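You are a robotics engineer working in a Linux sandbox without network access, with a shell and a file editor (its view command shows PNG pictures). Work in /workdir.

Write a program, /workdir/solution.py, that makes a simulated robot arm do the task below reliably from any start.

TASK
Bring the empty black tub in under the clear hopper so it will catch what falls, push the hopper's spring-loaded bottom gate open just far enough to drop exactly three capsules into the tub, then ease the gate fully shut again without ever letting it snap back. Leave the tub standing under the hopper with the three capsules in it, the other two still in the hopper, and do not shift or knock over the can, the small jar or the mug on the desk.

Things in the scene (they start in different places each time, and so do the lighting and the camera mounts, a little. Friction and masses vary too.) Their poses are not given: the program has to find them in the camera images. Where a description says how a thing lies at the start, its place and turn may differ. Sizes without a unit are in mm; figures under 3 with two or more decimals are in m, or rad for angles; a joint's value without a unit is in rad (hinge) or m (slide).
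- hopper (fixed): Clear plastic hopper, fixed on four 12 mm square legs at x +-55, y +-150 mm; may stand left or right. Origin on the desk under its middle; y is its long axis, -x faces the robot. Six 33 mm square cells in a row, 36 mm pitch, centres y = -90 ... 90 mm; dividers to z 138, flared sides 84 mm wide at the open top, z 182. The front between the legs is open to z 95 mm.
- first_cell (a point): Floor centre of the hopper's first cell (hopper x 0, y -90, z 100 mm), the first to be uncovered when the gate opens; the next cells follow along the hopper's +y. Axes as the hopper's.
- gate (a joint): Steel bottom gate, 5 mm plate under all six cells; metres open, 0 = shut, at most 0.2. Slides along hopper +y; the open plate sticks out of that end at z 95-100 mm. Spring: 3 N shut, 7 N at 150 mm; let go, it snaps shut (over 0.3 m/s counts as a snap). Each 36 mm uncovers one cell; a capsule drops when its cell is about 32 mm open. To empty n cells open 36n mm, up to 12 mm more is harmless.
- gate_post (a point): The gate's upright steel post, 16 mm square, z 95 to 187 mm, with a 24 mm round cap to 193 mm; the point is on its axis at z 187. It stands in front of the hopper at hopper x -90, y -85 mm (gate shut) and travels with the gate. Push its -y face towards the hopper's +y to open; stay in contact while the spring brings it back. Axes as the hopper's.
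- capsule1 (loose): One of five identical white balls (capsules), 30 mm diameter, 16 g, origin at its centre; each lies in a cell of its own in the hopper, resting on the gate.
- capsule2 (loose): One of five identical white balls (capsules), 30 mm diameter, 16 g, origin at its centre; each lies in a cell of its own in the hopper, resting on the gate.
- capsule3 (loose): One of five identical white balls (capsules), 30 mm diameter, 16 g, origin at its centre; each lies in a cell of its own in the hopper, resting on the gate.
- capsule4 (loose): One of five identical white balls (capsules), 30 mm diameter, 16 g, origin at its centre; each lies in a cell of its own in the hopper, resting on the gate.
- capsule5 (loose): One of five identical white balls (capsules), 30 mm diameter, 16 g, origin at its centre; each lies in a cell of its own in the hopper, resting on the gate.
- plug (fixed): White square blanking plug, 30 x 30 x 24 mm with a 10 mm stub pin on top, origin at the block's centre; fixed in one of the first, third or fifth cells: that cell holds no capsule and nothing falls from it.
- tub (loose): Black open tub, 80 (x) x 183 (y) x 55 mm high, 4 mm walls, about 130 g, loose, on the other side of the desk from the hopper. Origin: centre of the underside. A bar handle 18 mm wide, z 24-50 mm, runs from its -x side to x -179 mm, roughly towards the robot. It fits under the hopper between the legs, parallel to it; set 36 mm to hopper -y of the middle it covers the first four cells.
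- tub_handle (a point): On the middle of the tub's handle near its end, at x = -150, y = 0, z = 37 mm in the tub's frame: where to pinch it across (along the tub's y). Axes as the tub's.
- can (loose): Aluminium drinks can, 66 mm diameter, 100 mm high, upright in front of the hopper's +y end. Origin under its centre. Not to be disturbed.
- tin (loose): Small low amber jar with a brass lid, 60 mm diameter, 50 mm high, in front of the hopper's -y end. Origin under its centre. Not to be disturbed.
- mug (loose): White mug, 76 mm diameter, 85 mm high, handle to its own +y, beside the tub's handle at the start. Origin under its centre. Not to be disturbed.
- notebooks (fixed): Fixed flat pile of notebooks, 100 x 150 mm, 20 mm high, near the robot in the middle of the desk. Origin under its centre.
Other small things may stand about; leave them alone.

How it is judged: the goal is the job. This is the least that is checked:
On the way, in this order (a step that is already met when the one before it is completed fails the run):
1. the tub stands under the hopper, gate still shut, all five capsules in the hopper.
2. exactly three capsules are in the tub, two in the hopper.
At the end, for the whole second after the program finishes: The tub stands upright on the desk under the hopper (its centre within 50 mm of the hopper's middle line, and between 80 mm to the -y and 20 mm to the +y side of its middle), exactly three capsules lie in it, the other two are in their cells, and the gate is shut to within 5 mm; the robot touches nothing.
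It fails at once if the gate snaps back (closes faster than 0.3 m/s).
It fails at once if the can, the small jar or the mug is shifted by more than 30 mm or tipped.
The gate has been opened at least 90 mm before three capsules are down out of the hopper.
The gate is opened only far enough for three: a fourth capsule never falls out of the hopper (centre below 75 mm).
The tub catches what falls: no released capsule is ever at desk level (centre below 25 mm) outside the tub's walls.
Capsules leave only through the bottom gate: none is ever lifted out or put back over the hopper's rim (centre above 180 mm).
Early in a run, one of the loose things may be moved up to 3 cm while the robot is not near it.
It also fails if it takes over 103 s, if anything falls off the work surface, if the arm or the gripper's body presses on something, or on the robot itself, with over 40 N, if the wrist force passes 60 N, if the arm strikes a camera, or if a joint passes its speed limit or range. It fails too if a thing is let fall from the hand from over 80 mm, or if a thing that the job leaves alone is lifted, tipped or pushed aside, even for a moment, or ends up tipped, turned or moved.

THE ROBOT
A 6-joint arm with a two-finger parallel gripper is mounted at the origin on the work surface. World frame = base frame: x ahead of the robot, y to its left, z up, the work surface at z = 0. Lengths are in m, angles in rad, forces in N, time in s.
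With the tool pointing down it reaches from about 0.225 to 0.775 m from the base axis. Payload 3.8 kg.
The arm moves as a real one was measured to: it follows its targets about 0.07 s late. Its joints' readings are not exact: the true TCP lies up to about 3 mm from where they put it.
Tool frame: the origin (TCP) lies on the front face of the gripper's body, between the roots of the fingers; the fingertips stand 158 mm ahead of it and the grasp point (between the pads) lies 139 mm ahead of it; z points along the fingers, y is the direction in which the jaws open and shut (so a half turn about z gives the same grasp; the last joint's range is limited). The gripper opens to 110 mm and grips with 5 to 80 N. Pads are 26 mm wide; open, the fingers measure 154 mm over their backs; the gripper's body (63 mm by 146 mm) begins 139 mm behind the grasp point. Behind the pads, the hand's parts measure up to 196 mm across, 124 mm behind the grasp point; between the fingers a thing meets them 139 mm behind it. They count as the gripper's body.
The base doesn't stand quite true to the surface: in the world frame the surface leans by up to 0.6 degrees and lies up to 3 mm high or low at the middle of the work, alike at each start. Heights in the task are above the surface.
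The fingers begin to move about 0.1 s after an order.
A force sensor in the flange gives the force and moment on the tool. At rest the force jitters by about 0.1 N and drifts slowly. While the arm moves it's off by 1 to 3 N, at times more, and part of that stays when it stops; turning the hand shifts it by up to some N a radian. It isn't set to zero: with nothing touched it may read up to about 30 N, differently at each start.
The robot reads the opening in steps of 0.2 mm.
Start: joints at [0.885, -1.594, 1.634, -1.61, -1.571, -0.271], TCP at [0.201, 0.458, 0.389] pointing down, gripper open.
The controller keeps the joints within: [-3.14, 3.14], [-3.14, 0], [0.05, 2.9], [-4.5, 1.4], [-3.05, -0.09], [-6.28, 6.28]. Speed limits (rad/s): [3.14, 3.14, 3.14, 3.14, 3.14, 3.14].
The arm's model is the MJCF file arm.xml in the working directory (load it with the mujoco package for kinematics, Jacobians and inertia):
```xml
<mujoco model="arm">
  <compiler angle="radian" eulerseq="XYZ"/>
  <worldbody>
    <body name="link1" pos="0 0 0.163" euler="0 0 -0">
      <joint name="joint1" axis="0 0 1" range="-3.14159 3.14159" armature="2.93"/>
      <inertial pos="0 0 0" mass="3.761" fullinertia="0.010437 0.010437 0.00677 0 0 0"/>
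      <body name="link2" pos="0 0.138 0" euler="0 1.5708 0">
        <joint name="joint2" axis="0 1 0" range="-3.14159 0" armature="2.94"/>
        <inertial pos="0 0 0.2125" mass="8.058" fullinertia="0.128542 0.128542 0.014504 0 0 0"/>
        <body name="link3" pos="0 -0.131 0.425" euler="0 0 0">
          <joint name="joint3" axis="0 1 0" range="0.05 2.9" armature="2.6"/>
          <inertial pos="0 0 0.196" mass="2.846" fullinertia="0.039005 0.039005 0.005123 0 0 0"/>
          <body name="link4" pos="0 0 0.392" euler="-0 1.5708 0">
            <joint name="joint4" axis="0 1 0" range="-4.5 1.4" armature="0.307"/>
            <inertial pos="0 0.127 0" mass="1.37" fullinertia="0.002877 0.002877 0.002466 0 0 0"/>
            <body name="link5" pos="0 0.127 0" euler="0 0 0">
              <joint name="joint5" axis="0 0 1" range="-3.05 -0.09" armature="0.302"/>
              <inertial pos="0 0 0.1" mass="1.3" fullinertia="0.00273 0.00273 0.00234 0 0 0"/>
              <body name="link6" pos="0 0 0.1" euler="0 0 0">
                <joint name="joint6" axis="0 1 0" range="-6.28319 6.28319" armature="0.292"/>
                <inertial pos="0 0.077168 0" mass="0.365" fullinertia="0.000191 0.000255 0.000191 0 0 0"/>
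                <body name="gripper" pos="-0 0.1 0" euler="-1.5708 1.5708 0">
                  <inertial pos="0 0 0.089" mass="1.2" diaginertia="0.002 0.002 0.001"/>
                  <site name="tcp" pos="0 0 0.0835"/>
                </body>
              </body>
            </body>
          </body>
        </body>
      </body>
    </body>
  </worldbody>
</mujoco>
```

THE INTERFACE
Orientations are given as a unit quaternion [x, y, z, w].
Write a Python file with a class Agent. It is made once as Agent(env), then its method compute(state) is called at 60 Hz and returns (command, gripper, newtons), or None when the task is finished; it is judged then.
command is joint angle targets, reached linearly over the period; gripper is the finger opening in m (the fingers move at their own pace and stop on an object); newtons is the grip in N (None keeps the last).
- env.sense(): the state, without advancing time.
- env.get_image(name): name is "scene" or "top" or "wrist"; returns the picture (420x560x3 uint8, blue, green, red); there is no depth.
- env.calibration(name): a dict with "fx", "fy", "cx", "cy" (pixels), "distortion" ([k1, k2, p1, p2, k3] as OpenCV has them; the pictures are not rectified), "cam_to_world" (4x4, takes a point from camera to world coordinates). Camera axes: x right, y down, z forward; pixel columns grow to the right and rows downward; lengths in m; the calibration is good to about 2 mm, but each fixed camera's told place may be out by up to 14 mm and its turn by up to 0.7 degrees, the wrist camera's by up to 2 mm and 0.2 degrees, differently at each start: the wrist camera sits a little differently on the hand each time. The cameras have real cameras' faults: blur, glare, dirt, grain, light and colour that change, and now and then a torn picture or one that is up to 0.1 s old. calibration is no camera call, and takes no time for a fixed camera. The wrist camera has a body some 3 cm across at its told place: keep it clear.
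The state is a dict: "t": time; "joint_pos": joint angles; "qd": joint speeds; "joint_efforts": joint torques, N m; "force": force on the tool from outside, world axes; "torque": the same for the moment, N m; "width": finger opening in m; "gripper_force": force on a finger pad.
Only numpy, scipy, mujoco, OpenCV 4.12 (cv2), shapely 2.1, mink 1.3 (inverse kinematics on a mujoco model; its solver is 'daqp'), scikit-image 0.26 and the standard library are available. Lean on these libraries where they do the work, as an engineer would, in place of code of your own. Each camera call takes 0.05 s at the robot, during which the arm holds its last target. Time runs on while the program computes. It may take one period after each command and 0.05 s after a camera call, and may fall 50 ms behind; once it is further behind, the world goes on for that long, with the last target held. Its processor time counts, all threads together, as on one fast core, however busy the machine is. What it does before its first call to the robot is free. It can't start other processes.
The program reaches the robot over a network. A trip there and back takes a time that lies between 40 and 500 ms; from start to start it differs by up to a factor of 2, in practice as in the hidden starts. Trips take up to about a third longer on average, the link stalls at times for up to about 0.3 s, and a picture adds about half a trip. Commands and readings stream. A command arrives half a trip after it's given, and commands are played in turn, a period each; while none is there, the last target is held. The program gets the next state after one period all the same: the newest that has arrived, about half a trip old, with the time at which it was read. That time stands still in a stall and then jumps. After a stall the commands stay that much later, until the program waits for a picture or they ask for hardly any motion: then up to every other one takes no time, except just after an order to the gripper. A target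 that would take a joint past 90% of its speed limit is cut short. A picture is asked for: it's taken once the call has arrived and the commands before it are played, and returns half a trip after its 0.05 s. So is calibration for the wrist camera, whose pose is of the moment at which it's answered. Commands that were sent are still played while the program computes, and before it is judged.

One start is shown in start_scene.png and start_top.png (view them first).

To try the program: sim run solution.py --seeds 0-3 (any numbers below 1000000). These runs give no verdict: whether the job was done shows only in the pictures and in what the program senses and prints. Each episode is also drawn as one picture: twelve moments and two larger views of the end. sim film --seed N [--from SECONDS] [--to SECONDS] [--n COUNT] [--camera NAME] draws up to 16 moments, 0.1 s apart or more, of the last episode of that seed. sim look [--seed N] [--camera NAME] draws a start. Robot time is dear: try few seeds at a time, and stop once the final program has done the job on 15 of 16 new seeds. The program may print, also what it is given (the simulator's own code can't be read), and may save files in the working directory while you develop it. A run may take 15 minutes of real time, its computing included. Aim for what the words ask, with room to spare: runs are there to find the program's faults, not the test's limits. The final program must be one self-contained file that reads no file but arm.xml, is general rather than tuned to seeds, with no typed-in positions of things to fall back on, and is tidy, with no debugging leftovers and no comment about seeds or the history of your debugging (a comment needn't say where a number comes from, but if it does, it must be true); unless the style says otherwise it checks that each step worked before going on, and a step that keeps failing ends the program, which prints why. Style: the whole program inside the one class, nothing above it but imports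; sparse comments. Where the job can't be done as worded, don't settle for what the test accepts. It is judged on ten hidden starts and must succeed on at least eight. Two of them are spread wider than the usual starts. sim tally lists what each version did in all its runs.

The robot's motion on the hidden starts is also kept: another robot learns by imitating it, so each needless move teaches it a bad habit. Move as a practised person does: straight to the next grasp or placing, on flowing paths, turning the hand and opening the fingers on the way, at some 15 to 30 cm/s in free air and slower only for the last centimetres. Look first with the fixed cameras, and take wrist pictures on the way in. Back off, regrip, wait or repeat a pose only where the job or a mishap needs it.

View /workdir/start_scene.png

View /workdir/start_top.png

```bash
cd /workdir; ls -la; cat arm.xml; sim --help; sim run --help; sim look --help; sim film --help; nproc; python -V
```

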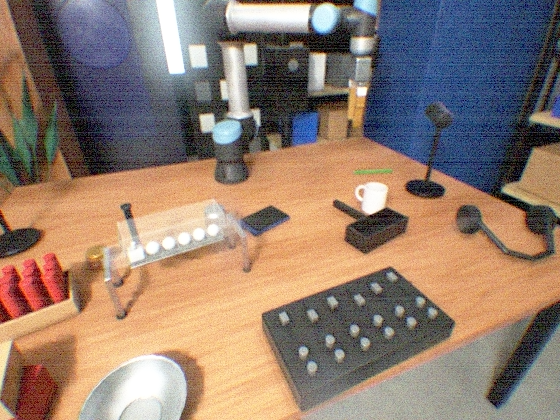

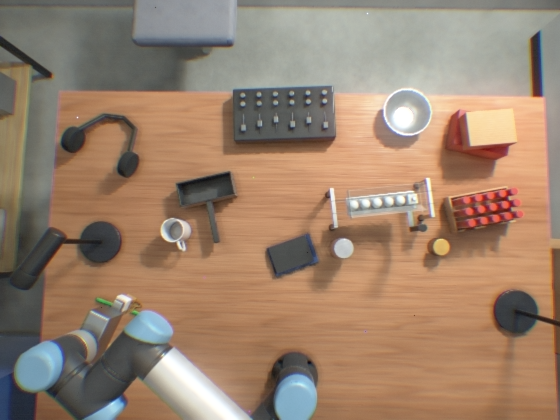

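```text
total 828
drwxr-xr-x  3 agent agent   4096 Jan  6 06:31 .
drwxr-xr-x 23 root  root    4096 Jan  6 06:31 ..
-rw-r--r--  1 agent agent   1907 Jan  1  1970 arm.xml
drwxr-xr-x  2 agent agent   4096 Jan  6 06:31 pics
-rw-r--r--  1 agent agent 546891 Jan  1  1970 start_scene.png
-rw-r--r--  1 agent agent 279771 Jan  1  1970 start_top.png
<mujoco model="arm">
  <compiler angle="radian" eulerseq="XYZ"/>
  <worldbody>
    <body name="link1" pos="0 0 0.163" euler="0 0 -0">
      <joint name="joint1" axis="0 0 1" range="-3.14159 3.14159" armature="2.93"/>
      <inertial pos="0 0 0" mass="3.761" fullinertia="0.010437 0.010437 0.00677 0 0 0"/>
      <body name="link2" pos="0 0.138 0" euler="0 1.5708 0">
        <joint name="joint2" axis="0 1 0" range="-3.14159 0" armature="2.94"/>
        <inertial pos="0 0 0.2125" mass="8.058" fullinertia="0.128542 0.128542 0.014504 0 0 0"/>
        <body name="link3" pos="0 -0.131 0.425" euler="0 0 0">
          <joint name="joint3" axis="0 1 0" range="0.05 2.9" armature="2.6"/>
          <inertial pos="0 0 0.196" mass="2.846" fullinertia="0.039005 0.039005 0.005123 0 0 0"/>
          <body name="link4" pos="0 0 0.392" euler="-0 1.5708 0">
            <joint name="joint4" axis="0 1 0" range="-4.5 1.4" armature="0.307"/>
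            <inertial pos="0 0.127 0" mass="1.37" fullinertia="0.002877 0.002877 0.002466 0 0 0"/>
            <body name="link5" pos="0 0.127 0" euler="0 0 0">
              <joint name="joint5" axis="0 0 1" range="-3.05 -0.09" armature="0.302"/>
              <inertial pos="0 0 0.1" mass="1.3" fullinertia="0.00273 0.00273 0.00234 0 0 0"/>
              <body name="link6" pos="0 0 0.1" euler="0 0 0">
                <joint name="joint6" axis="0 1 0" range="-6.28319 6.28319" armature="0.292"/>
                <inertial pos="0 0.077168 0" mass="0.365" fullinertia="0.000191 0.000255 0.000191 0 0 0"/>
                <body name="gripper" pos="-0 0.1 0" euler="-1.5708 1.5708 0">
                  <inertial pos="0 0 0.089" mass="1.2" diaginertia="0.002 0.002 0.001"/>
                  <site name="tcp" pos="0 0 0.0835"/>
                </body>
              </body>
            </body>
          </body>
        </body>
      </body>
    </body>
  </worldbody>
</mujoco>usage: sim [-h] {run,look,film,tally} ...

positional arguments:
  {run,look,film,tally}

options:
  -h, --help            show this help message and exit
usage: sim run [-h] [--seeds SEEDS] [--film] program

positional arguments:
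  program

options:
  -h, --help     show this help message and exit
  --seeds SEEDS
  --film
usage: sim look [-h] [--seed SEED] [--camera CAMERA]

options:
  -h, --help       show this help message and exit
  --seed SEED
  --camera CAMERA
usage: sim film [-h] [--seed SEED] [--from START] [--to STOP] [--n N]
                [--camera CAMERA]

options:
  -h, --help       show this help message and exit
  --seed SEED
  --from START
  --to STOP
  --n N
  --camera CAMERA
4
Python 3.13.15
```

```bash
cd /workdir; for s in 0 1 2 3; do sim look --seed $s --camera top; done; sim look --seed 0 --camera wrist; sim look --seed 1; ls pics; sim tally
```

```text
picture: /workdir/pics/look_1.png
picture: /workdir/pics/look_2.png
picture: /workdir/pics/look_3.png
picture: /workdir/pics/look_4.png
picture: /workdir/pics/look_5.png
picture: /workdir/pics/look_6.png
look_1.png
look_2.png
look_3.png
look_4.png
look_5.png
look_6.png
no runs yet
```

```bash
cd /workdir; python -c "
import cv2,numpy as np
ims=[cv2.imread(f'pics/look_{i}.png') for i in range(1,7)]
print([i.shape for i in ims])
cv2.imwrite('m.png',np.vstack([np.hstack(ims[:3]),np.hstack(ims[3:])]))"
```

View /workdir/m.png

```text
[(420, 560, 3), (420, 560, 3), (420, 560, 3), (420, 560, 3), (420, 560, 3), (420, 560, 3)]
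```

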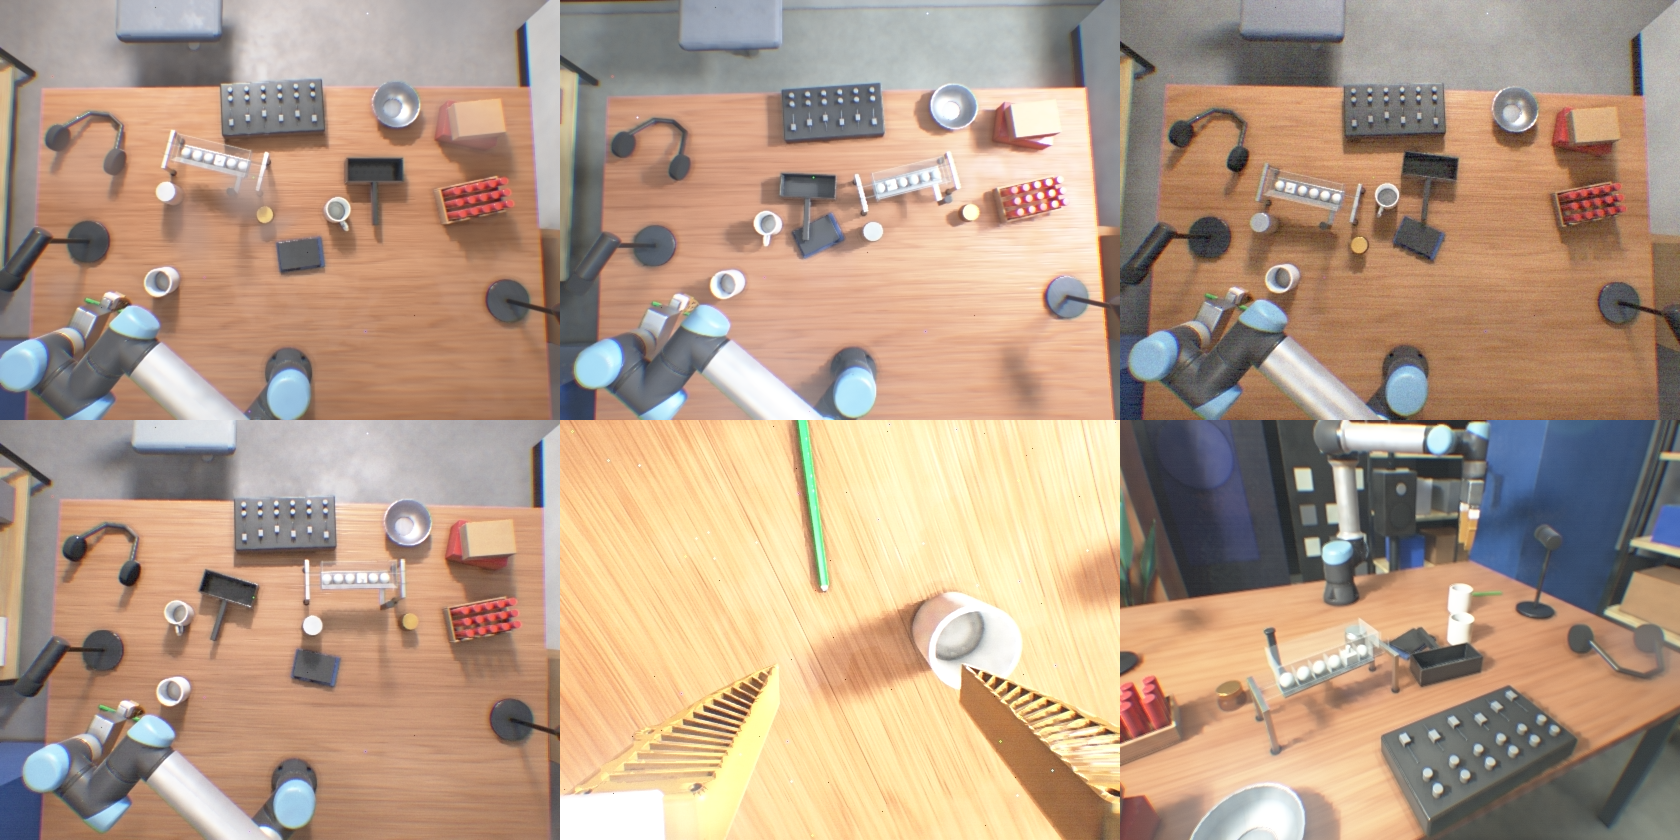

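```bash
cd /workdir; mkdir -p data; cat > probe.py <<'E'
import numpy as np, cv2, pickle, time, os
class Agent:
    def __init__(s, env):
        s.env=env
        d={}
        d['s0']=env.sense()
        for n in ('top','scene','wrist'):
            d[n]=env.get_image(n); d['c'+n]=env.calibration(n); print(n,d['c'+n], env.sense()['t'])
        d['s']=env.sense(); print(d['s'])
        k=len(os.listdir('/workdir/data'))
        pickle.dump(d,open(f'/workdir/data/p{k}.pkl','wb'))
    def compute(s,st): return None
E
sim run probe.py --seeds 0-1; ls data
python -c "
import cv2,numpy as np
a=cv2.imread('pics/look_1.png')[110:290,140:420];b=cv2.imread('pics/look_4.png')[110:290,150:430]
cv2.imwrite('m.png',cv2.resize(np.vstack([a,b]),None,fx=4,fy=4,interpolation=cv2.INTER_CUBIC))"
```

View /workdir/m.png

```text
seed 0: ran (2.03 s)
  peaks (forces smoothed over 0.04 s; joint_speed as a share of its limit): {'wrist_N': 0.02, 'joint_speed': 0.0}
  printed:
    top {'fx': 381.2375, 'fy': 380.76500000000004, 'cx': 283.7525, 'cy': 210.59375, 'distortion': array([-0.05472,  0.05893, -0.00073,  0.0007 , -0.01938]), 'cam_to_world': array([[-0.01303343, -0.99622784,  0.08579168,  0.41873964],
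           [-0.99991144,  0.01321619,  0.00156257,  0.01154277],
           [-0.00269051, -0.08576372, -0.99631187,  1.27066731],
           [ 0.        ,  0.        ,  0.        ,  1.        ]])} 0.15
    scene {'fx': 296.84375, 'fy': 296.03875, 'cx': 276.90125, 'cy': 203.38375, 'distortion': array([ 0.057, -0.05 ,  0.   ,  0.   ,  0.   ]), 'cam_to_world': array([[ 0.37664515,  0.47936247, -0.79268534,  1.16143317],
           [ 0.92626475, -0.18276683,  0.32959051, -0.24902106],
           [ 0.01311673, -0.85837516, -0.51285479,  0.56167642],
           [ 0.        ,  0.        ,  0.        ,  1.        ]])} 0.375
    wrist {'fx': 380.40625, 'fy': 380.40625, 'cx': 282.0725, 'cy': 219.83375, 'distortion': array([0.1531, 0.    , 0.    , 0.    , 0.    ]), 'cam_to_world': array([[ 9.15343339e-01, -3.90084365e-01, -9.99037580e-02,
             2.20256457e-01],
           [-4.02674057e-01, -8.86982591e-01, -2.26087343e-01,
             5.38496598e-01],
           [-4.19756706e-04,  2.47176195e-01, -9.68970460e-01,
             4.53098673e-01],
           [ 0.00000000e+00,  0.00000000e+00,  0.00000000e+00,
             1.00000000e+00]])} 0.675
    {'t': 0.675, 'joint_pos': array([ 0.884712, -1.594308,  1.6338  , -1.610304, -1.5708  , -0.271308]), 'qd': array([-0.00025419, -0.00083841, -0.00081329, -0.00010629,  0.00027026,
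           -0.00078544]), 'joint_efforts': array([ 1.20299665e-01, -2.36876081e+01, -2.45283704e+01, -2.77779216e+00,
            6.79528298e-02, -1.86280348e-03]), 'force': array([  4.37361214,   8.40121779, -13.76299305]), 'torque': array([ 0.37454278, -0.0415969 ,  0.085944  ]), 'gripper_force': 0.0, 'width': 0.11040000000000001}
seed 1: ran (2.13 s)
  peaks (forces smoothed over 0.04 s; joint_speed as a share of its limit): {'wrist_N': 0.02, 'joint_speed': 0.0}
  printed:
    top {'fx': 381.2375, 'fy': 380.76500000000004, 'cx': 283.7525, 'cy': 210.59375, 'distortion': array([-0.05472,  0.05893, -0.00073,  0.0007 , -0.01938]), 'cam_to_world': array([[-0.01980415, -0.99516637,  0.0961857 ,  0.39128586],
           [-0.99973153,  0.02086819,  0.01006897,  0.02507515],
           [-0.01202752, -0.09596047, -0.99531248,  1.28533018],
           [ 0.        ,  0.        ,  0.        ,  1.        ]])} 0.1667
    scene {'fx': 296.84375, 'fy': 296.03875, 'cx': 276.90125, 'cy': 203.38375, 'distortion': array([ 0.057, -0.05 ,  0.   ,  0.   ,  0.   ]), 'cam_to_world': array([[ 0.40508125,  0.44529952, -0.79850956,  1.16785549],
           [ 0.9141137 , -0.18056678,  0.36303138, -0.2679097 ],
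           [ 0.0174734 , -0.87698573, -0.48019861,  0.51558566],
           [ 0.        ,  0.        ,  0.        ,  1.        ]])} 0.4167
    wrist {'fx': 380.40625, 'fy': 380.40625, 'cx': 282.0725, 'cy': 219.83375, 'distortion': array([0.1531, 0.    , 0.    , 0.    , 0.    ]), 'cam_to_world': array([[ 9.15343458e-01, -3.90084128e-01, -9.99035864e-02,
             2.20257609e-01],
           [-4.02673786e-01, -8.86982719e-01, -2.26087326e-01,
             5.38495915e-01],
           [-4.19677005e-04,  2.47176111e-01, -9.68970482e-01,
             4.53097911e-01],
           [ 0.00000000e+00,  0.00000000e+00,  0.00000000e+00,
             1.00000000e+00]])} 0.7667
    {'t': 0.7667, 'joint_pos': array([ 0.8847  , -1.594296,  1.633788, -1.610292, -1.570788, -0.271308]), 'qd': array([-1.72891580e-04, -9.42642338e-04, -1.22731471e-03,  1.69407647e-03,
           -1.06877803e-05,  3.14958657e-05]), 'joint_efforts': array([ 8.35696503e-02, -2.37313385e+01, -2.45199646e+01, -2.74196359e+00,
            1.94252187e-03, -5.33486594e-02]), 'force': array([ 1.32406829, -7.88552368, -3.48459349]), 'torque': array([ 0.01191654, -0.04427771,  0.10836585]), 'gripper_force': 0.0, 'width': 0.11040000000000001}
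2 run
p0.pkl
p1.pkl
```

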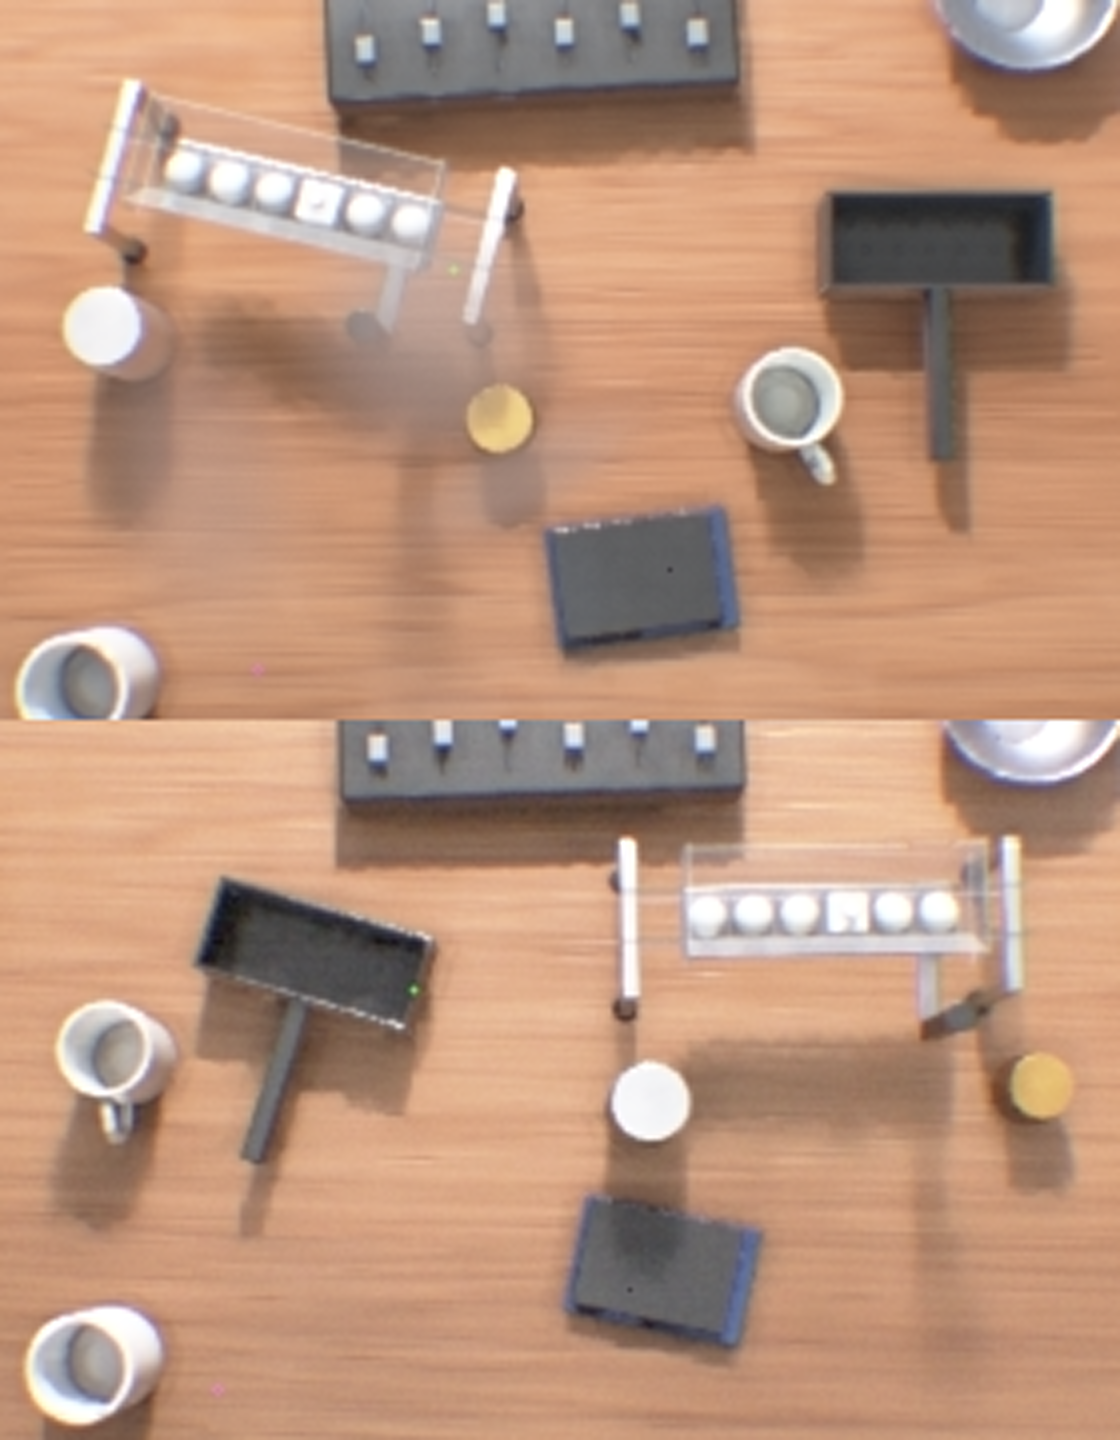

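```bash
cd /workdir; mkdir -p looks; time (for s in $(seq 0 47); do f=$(sim look --seed $s --camera top | sed 's/picture: //'); cp $f looks/top_$s.png; done); python -c "
import cv2,numpy as np
ims=[cv2.imread(f'looks/top_{i}.png')[90:320,110:500] for i in range(4,28)]
cv2.imwrite('m.png',np.vstack([np.hstack(ims[i:i+4]) for i in range(0,24,4)]))"
```

View /workdir/m.png

```text

real	3m11.034s
user	0m2.152s
sys	0m0.807s
```

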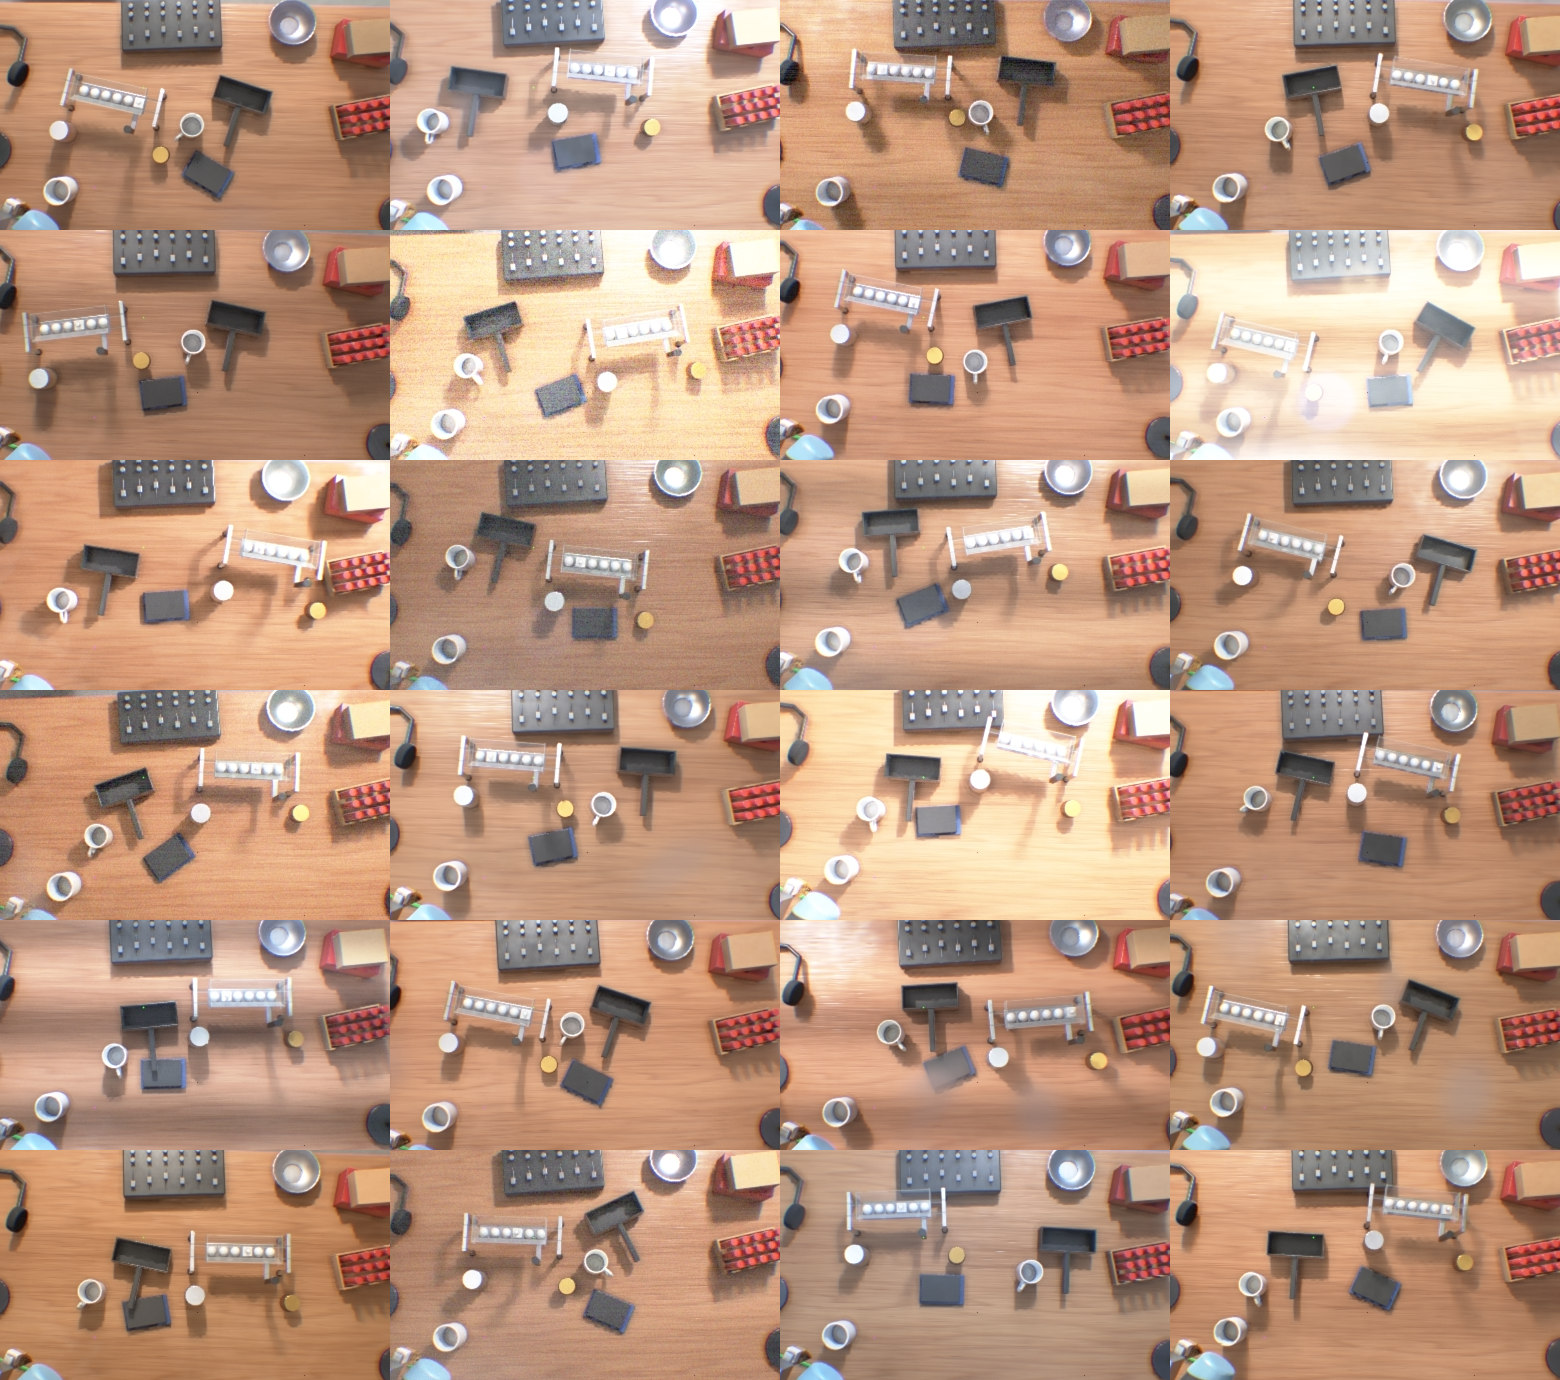

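```bash
cd /workdir; cat > vis.py <<'E'
import numpy as np, cv2, pickle, time
from scipy.ndimage import map_coordinates
from scipy.optimize import minimize
def mkview(img,c,T=None):
    K=np.array([[c['fx'],0,c['cx']],[0,c['fy'],c['cy']],[0,0,1]])
    T=c['cam_to_world'] if T is None else T
    im=cv2.undistort(cv2.medianBlur(img,3) if 0 else img,K,c['distortion']).astype(np.float32)
    return im,K@np.linalg.inv(T)[:3]
def frame(p):
    c,s=np.cos(p[2]),np.sin(p[2])
    return np.array([[c,-s,0,p[0]],[s,c,0,p[1]],[0,0,1,0],[0,0,0,1]])
def plan(im,P,pose,z,half,res):
    n=(2*np.array(half)/res).round().astype(int)+1
    G=np.array([[0,res,-half[0]],[res,0,-half[1]],[0,0,z],[0,0,1]])
    return cv2.warpPerspective(im,P@frame(pose)@G,(n[1],n[0]),flags=cv2.INTER_LINEAR|cv2.WARP_INVERSE_MAP,borderMode=cv2.BORDER_REPLICATE)
def grid(half,res):
    return np.meshgrid(*[np.arange(-h,h+res/2,res) for h in half],indexing='ij')
def search(im,P,tpl,z,pose,half,res,turns):
    best=(-1,None)
    th=(np.array(tpl.shape)-1)*res/2
    for a in turns:
        p=(pose[0],pose[1],pose[2]+a)
        r=cv2.matchTemplate(plan(im,P,p,z,th+half,res),tpl.astype(np.float32),cv2.TM_CCOEFF_NORMED)
        _,m,_,(j,i)=cv2.minMaxLoc(r)
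        if m>best[0]:
            best=(m,np.r_[(frame(p)@[i*res-half[0],j*res-half[1],0,1])[:2],p[2]])
    return best
CELLS=np.arange(6)*.036-.09
def hopper(v):
    im,P=v
    x,y=grid((.072,.172),.004)
    t=1.0*(np.hypot(x[...,None],y[...,None]-CELLS).min(-1)<.015)+1.0*((abs(x)<.06)&(abs(abs(y)-.15)<.007))
    b=im[...,0]; b=cv2.GaussianBlur(b,(0,0),.7)-cv2.GaussianBlur(b,(0,0),5)
    t=cv2.GaussianBlur(t,(0,0),.7)-cv2.GaussianBlur(t,(0,0),4)
    return search(b,P,t,.11,(.58,0,0),np.array((.24,.4)),.004,np.arange(-.6,.61,.05))
def tub(v):
    im,P=v
    x,y=grid((.12,.12),.005); x=x-.055
    t=1.0*((abs(x)<.043)&(abs(y)<.094))+1.0*((x<=-.043)&(x>-.179)&(abs(y)<.01))
    b=im[...,2]; b=cv2.GaussianBlur(b,(0,0),.7)-cv2.GaussianBlur(b,(0,0),8)
    t=cv2.GaussianBlur(t,(0,0),.7)-cv2.GaussianBlur(t,(0,0),5)
    s,p=search(-b,P,t,.04,(.52,0,0),np.array((.24,.42)),.005,np.arange(-.8,.81,.08))
    return s,np.r_[(frame(p)@[.055,0,0,1])[:2],p[2]]
if __name__=='__main__':
    c=pickle.load(open('data/p0.pkl','rb'))['ctop']
    out=[]
    for s in range(48):
        v=mkview(cv2.imread(f'looks/top_{s}.png'),c)
        t0=time.process_time();h=hopper(v);t1=time.process_time();t=tub(v);t2=time.process_time()
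        g=(frame(h[1])@[-.305,-.03,0,1])[:2]
        print(s,'%.2f'%h[0],h[1].round(3),'%.2f'%t[0],t[1].round(3),'r %.3f'%np.hypot(*g),'%.2f %.2f'%(t1-t0,t2-t1))
        out.append(np.vstack([plan(v[0],v[1],h[1],.08,(.3,.24),.0025)[:160],plan(v[0],v[1],t[1],.04,(.2,.24),.0025)[:110]]))
    cv2.imwrite('m.png',np.vstack([np.hstack(out[i:i+10]) for i in range(0,40,10)]+[np.hstack(out[38:])]))
E
python vis.py
```

View /workdir/m.png

```text
0 0.63 [ 0.681  0.251 -0.25 ] 0.70 [ 0.645 -0.265 -0.   ] r 0.481 0.08 0.05
1 0.57 [ 0.604 -0.159  0.25 ] 0.50 [ 0.598  0.159 -0.08 ] r 0.411 0.08 0.05
2 0.72 [ 0.575  0.336 -0.25 ] 0.63 [ 0.658 -0.053 -0.16 ] r 0.469 0.06 0.03
3 0.74 [ 0.672 -0.188  0.   ] 0.67 [ 0.656  0.218 -0.32 ] r 0.427 0.05 0.03
4 0.75 [ 0.589  0.229 -0.25 ] 0.71 [ 0.595 -0.188 -0.32 ] r 0.397 0.05 0.03
5 0.60 [ 0.664 -0.089 -0.1  ] 0.62 [ 0.648  0.324 -0.16 ] r 0.368 0.04 0.03
6 0.71 [ 0.673  0.204 -0.1  ] 0.69 [ 0.674 -0.207 -0.16 ] r 0.419 0.04 0.03
7 0.79 [ 0.634 -0.219 -0.2  ] 0.68 [0.644 0.142 0.16 ] r 0.379 0.05 0.03
8 0.67 [0.597 0.347 0.1  ] 0.62 [ 0.618 -0.168 -0.24 ] r 0.413 0.04 0.03
9 0.52 [ 0.576 -0.191  0.15 ] 0.68 [0.618 0.271 0.24 ] r 0.386 0.05 0.03
10 0.67 [ 0.684  0.246 -0.25 ] 0.73 [ 0.636 -0.123  0.16 ] r 0.480 0.04 0.03
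11 0.63 [ 0.55   0.288 -0.25 ] 0.67 [ 0.588 -0.296 -0.56 ] r 0.416 0.05 0.03
12 0.62 [ 0.597 -0.281 -0.2  ] 0.59 [ 0.58   0.249 -0.16 ] r 0.384 0.05 0.03
13 0.73 [ 0.561 -0.07  -0.15 ] 0.63 [ 0.684  0.228 -0.24 ] r 0.261 0.05 0.03
14 0.66 [ 0.644 -0.104  0.15 ] 0.47 [ 0.71   0.245 -0.   ] r 0.390 0.05 0.03
15 0.76 [ 0.635  0.201 -0.25 ] 0.53 [ 0.595 -0.299 -0.32 ] r 0.414 0.05 0.03
16 0.75 [ 0.638 -0.203 -0.05 ] 0.59 [0.588 0.207 0.32 ] r 0.397 0.05 0.03
17 0.66 [ 0.681  0.203 -0.1  ] 0.63 [ 0.671 -0.243 -0.08 ] r 0.426 0.05 0.03
18 0.52 [ 0.711 -0.215 -0.25 ] 0.67 [ 0.66   0.175 -0.16 ] r 0.441 0.05 0.05
19 0.82 [ 0.661 -0.169 -0.25 ] 0.67 [ 0.657  0.162 -0.24 ] r 0.378 0.05 0.03
20 0.61 [ 0.648 -0.18   0.   ] 0.53 [0.596 0.121 0.08 ] r 0.402 0.05 0.03
21 0.64 [ 0.618  0.245 -0.2  ] 0.68 [ 0.628 -0.152 -0.32 ] r 0.417 0.05 0.03
22 0.73 [ 0.584 -0.232  0.05 ] 0.60 [0.661 0.117 0.08 ] r 0.394 0.05 0.03
23 0.74 [ 0.6    0.321 -0.25 ] 0.59 [ 0.641 -0.252 -0.4  ] r 0.473 0.05 0.03
24 0.80 [ 0.567 -0.172 -0.05 ] 0.56 [ 0.565  0.143 -0.24 ] r 0.321 0.05 0.05
25 0.78 [ 0.634  0.198 -0.05 ] 0.62 [ 0.702 -0.135  0.4  ] r 0.375 0.06 0.03
26 0.76 [0.712 0.216 0.   ] 0.64 [ 0.608 -0.338 -0.08 ] r 0.447 0.06 0.03
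27 0.73 [ 0.708 -0.197 -0.15 ] 0.67 [ 0.601  0.194 -0.08 ] r 0.441 0.06 0.03
28 0.71 [ 0.614  0.148 -0.25 ] 0.66 [ 0.613 -0.283  0.08 ] r 0.367 0.05 0.03
29 0.72 [ 0.687  0.106 -0.1  ] 0.69 [ 0.563 -0.371 -0.24 ] r 0.395 0.05 0.03
30 0.75 [0.623 0.258 0.05 ] 0.63 [ 0.612 -0.183 -0.32 ] r 0.385 0.05 0.03
31 0.62 [ 0.563 -0.175 -0.05 ] 0.61 [ 0.622  0.145 -0.24 ] r 0.320 0.05 0.03
32 0.78 [ 0.66  -0.088 -0.1  ] 0.57 [0.682 0.219 0.16 ] r 0.364 0.06 0.03
33 0.70 [ 0.676 -0.14  -0.15 ] 0.63 [ 0.625  0.187 -0.08 ] r 0.390 0.06 0.03
34 0.80 [0.623 0.258 0.05 ] 0.72 [ 0.633 -0.23   0.24 ] r 0.385 0.05 0.03
35 0.64 [ 0.665 -0.234  0.25 ] 0.70 [0.596 0.111 0.08 ] r 0.507 0.05 0.03
36 0.70 [ 0.616  0.117 -0.1  ] 0.66 [ 0.581 -0.306 -0.08 ] r 0.331 0.07 0.05
37 0.67 [ 0.661 -0.205  0.1  ] 0.52 [ 0.62   0.335 -0.   ] r 0.447 0.05 0.03
38 0.72 [0.663 0.176 0.05 ] 0.63 [ 0.588 -0.27  -0.32 ] r 0.383 0.05 0.03
39 0.75 [ 0.595 -0.211 -0.1  ] 0.59 [ 0.622  0.152 -0.4  ] r 0.357 0.05 0.03
40 0.79 [ 0.673 -0.185 -0.25 ] 0.61 [ 0.591  0.13  -0.08 ] r 0.395 0.05 0.03
41 0.69 [0.725 0.244 0.15 ] 0.63 [ 0.59 -0.27 -0.  ] r 0.460 0.05 0.03
42 0.68 [0.721 0.231 0.05 ] 0.57 [ 0.545 -0.183 -0.08 ] r 0.457 0.05 0.03
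43 0.78 [ 0.592 -0.232  0.   ] 0.62 [ 0.623  0.191 -0.24 ] r 0.389 0.05 0.03
44 0.75 [0.686 0.221 0.2  ] 0.66 [ 0.608 -0.308 -0.32 ] r 0.415 0.05 0.03
45 0.58 [0.703 0.213 0.1  ] 0.77 [ 0.593 -0.225  0.08 ] r 0.431 0.05 0.03
46 0.77 [0.68  0.245 0.05 ] 0.54 [ 0.719 -0.139  0.32 ] r 0.427 0.05 0.03
47 0.70 [ 0.706  0.24  -0.2  ] 0.71 [ 0.68  -0.303  0.16 ] r 0.484 0.05 0.03
[ WARN:0@5.725] global loadsave.cpp:1063 imwrite_ Unsupported depth image for selected encoder is fallbacked to CV_8U.
```

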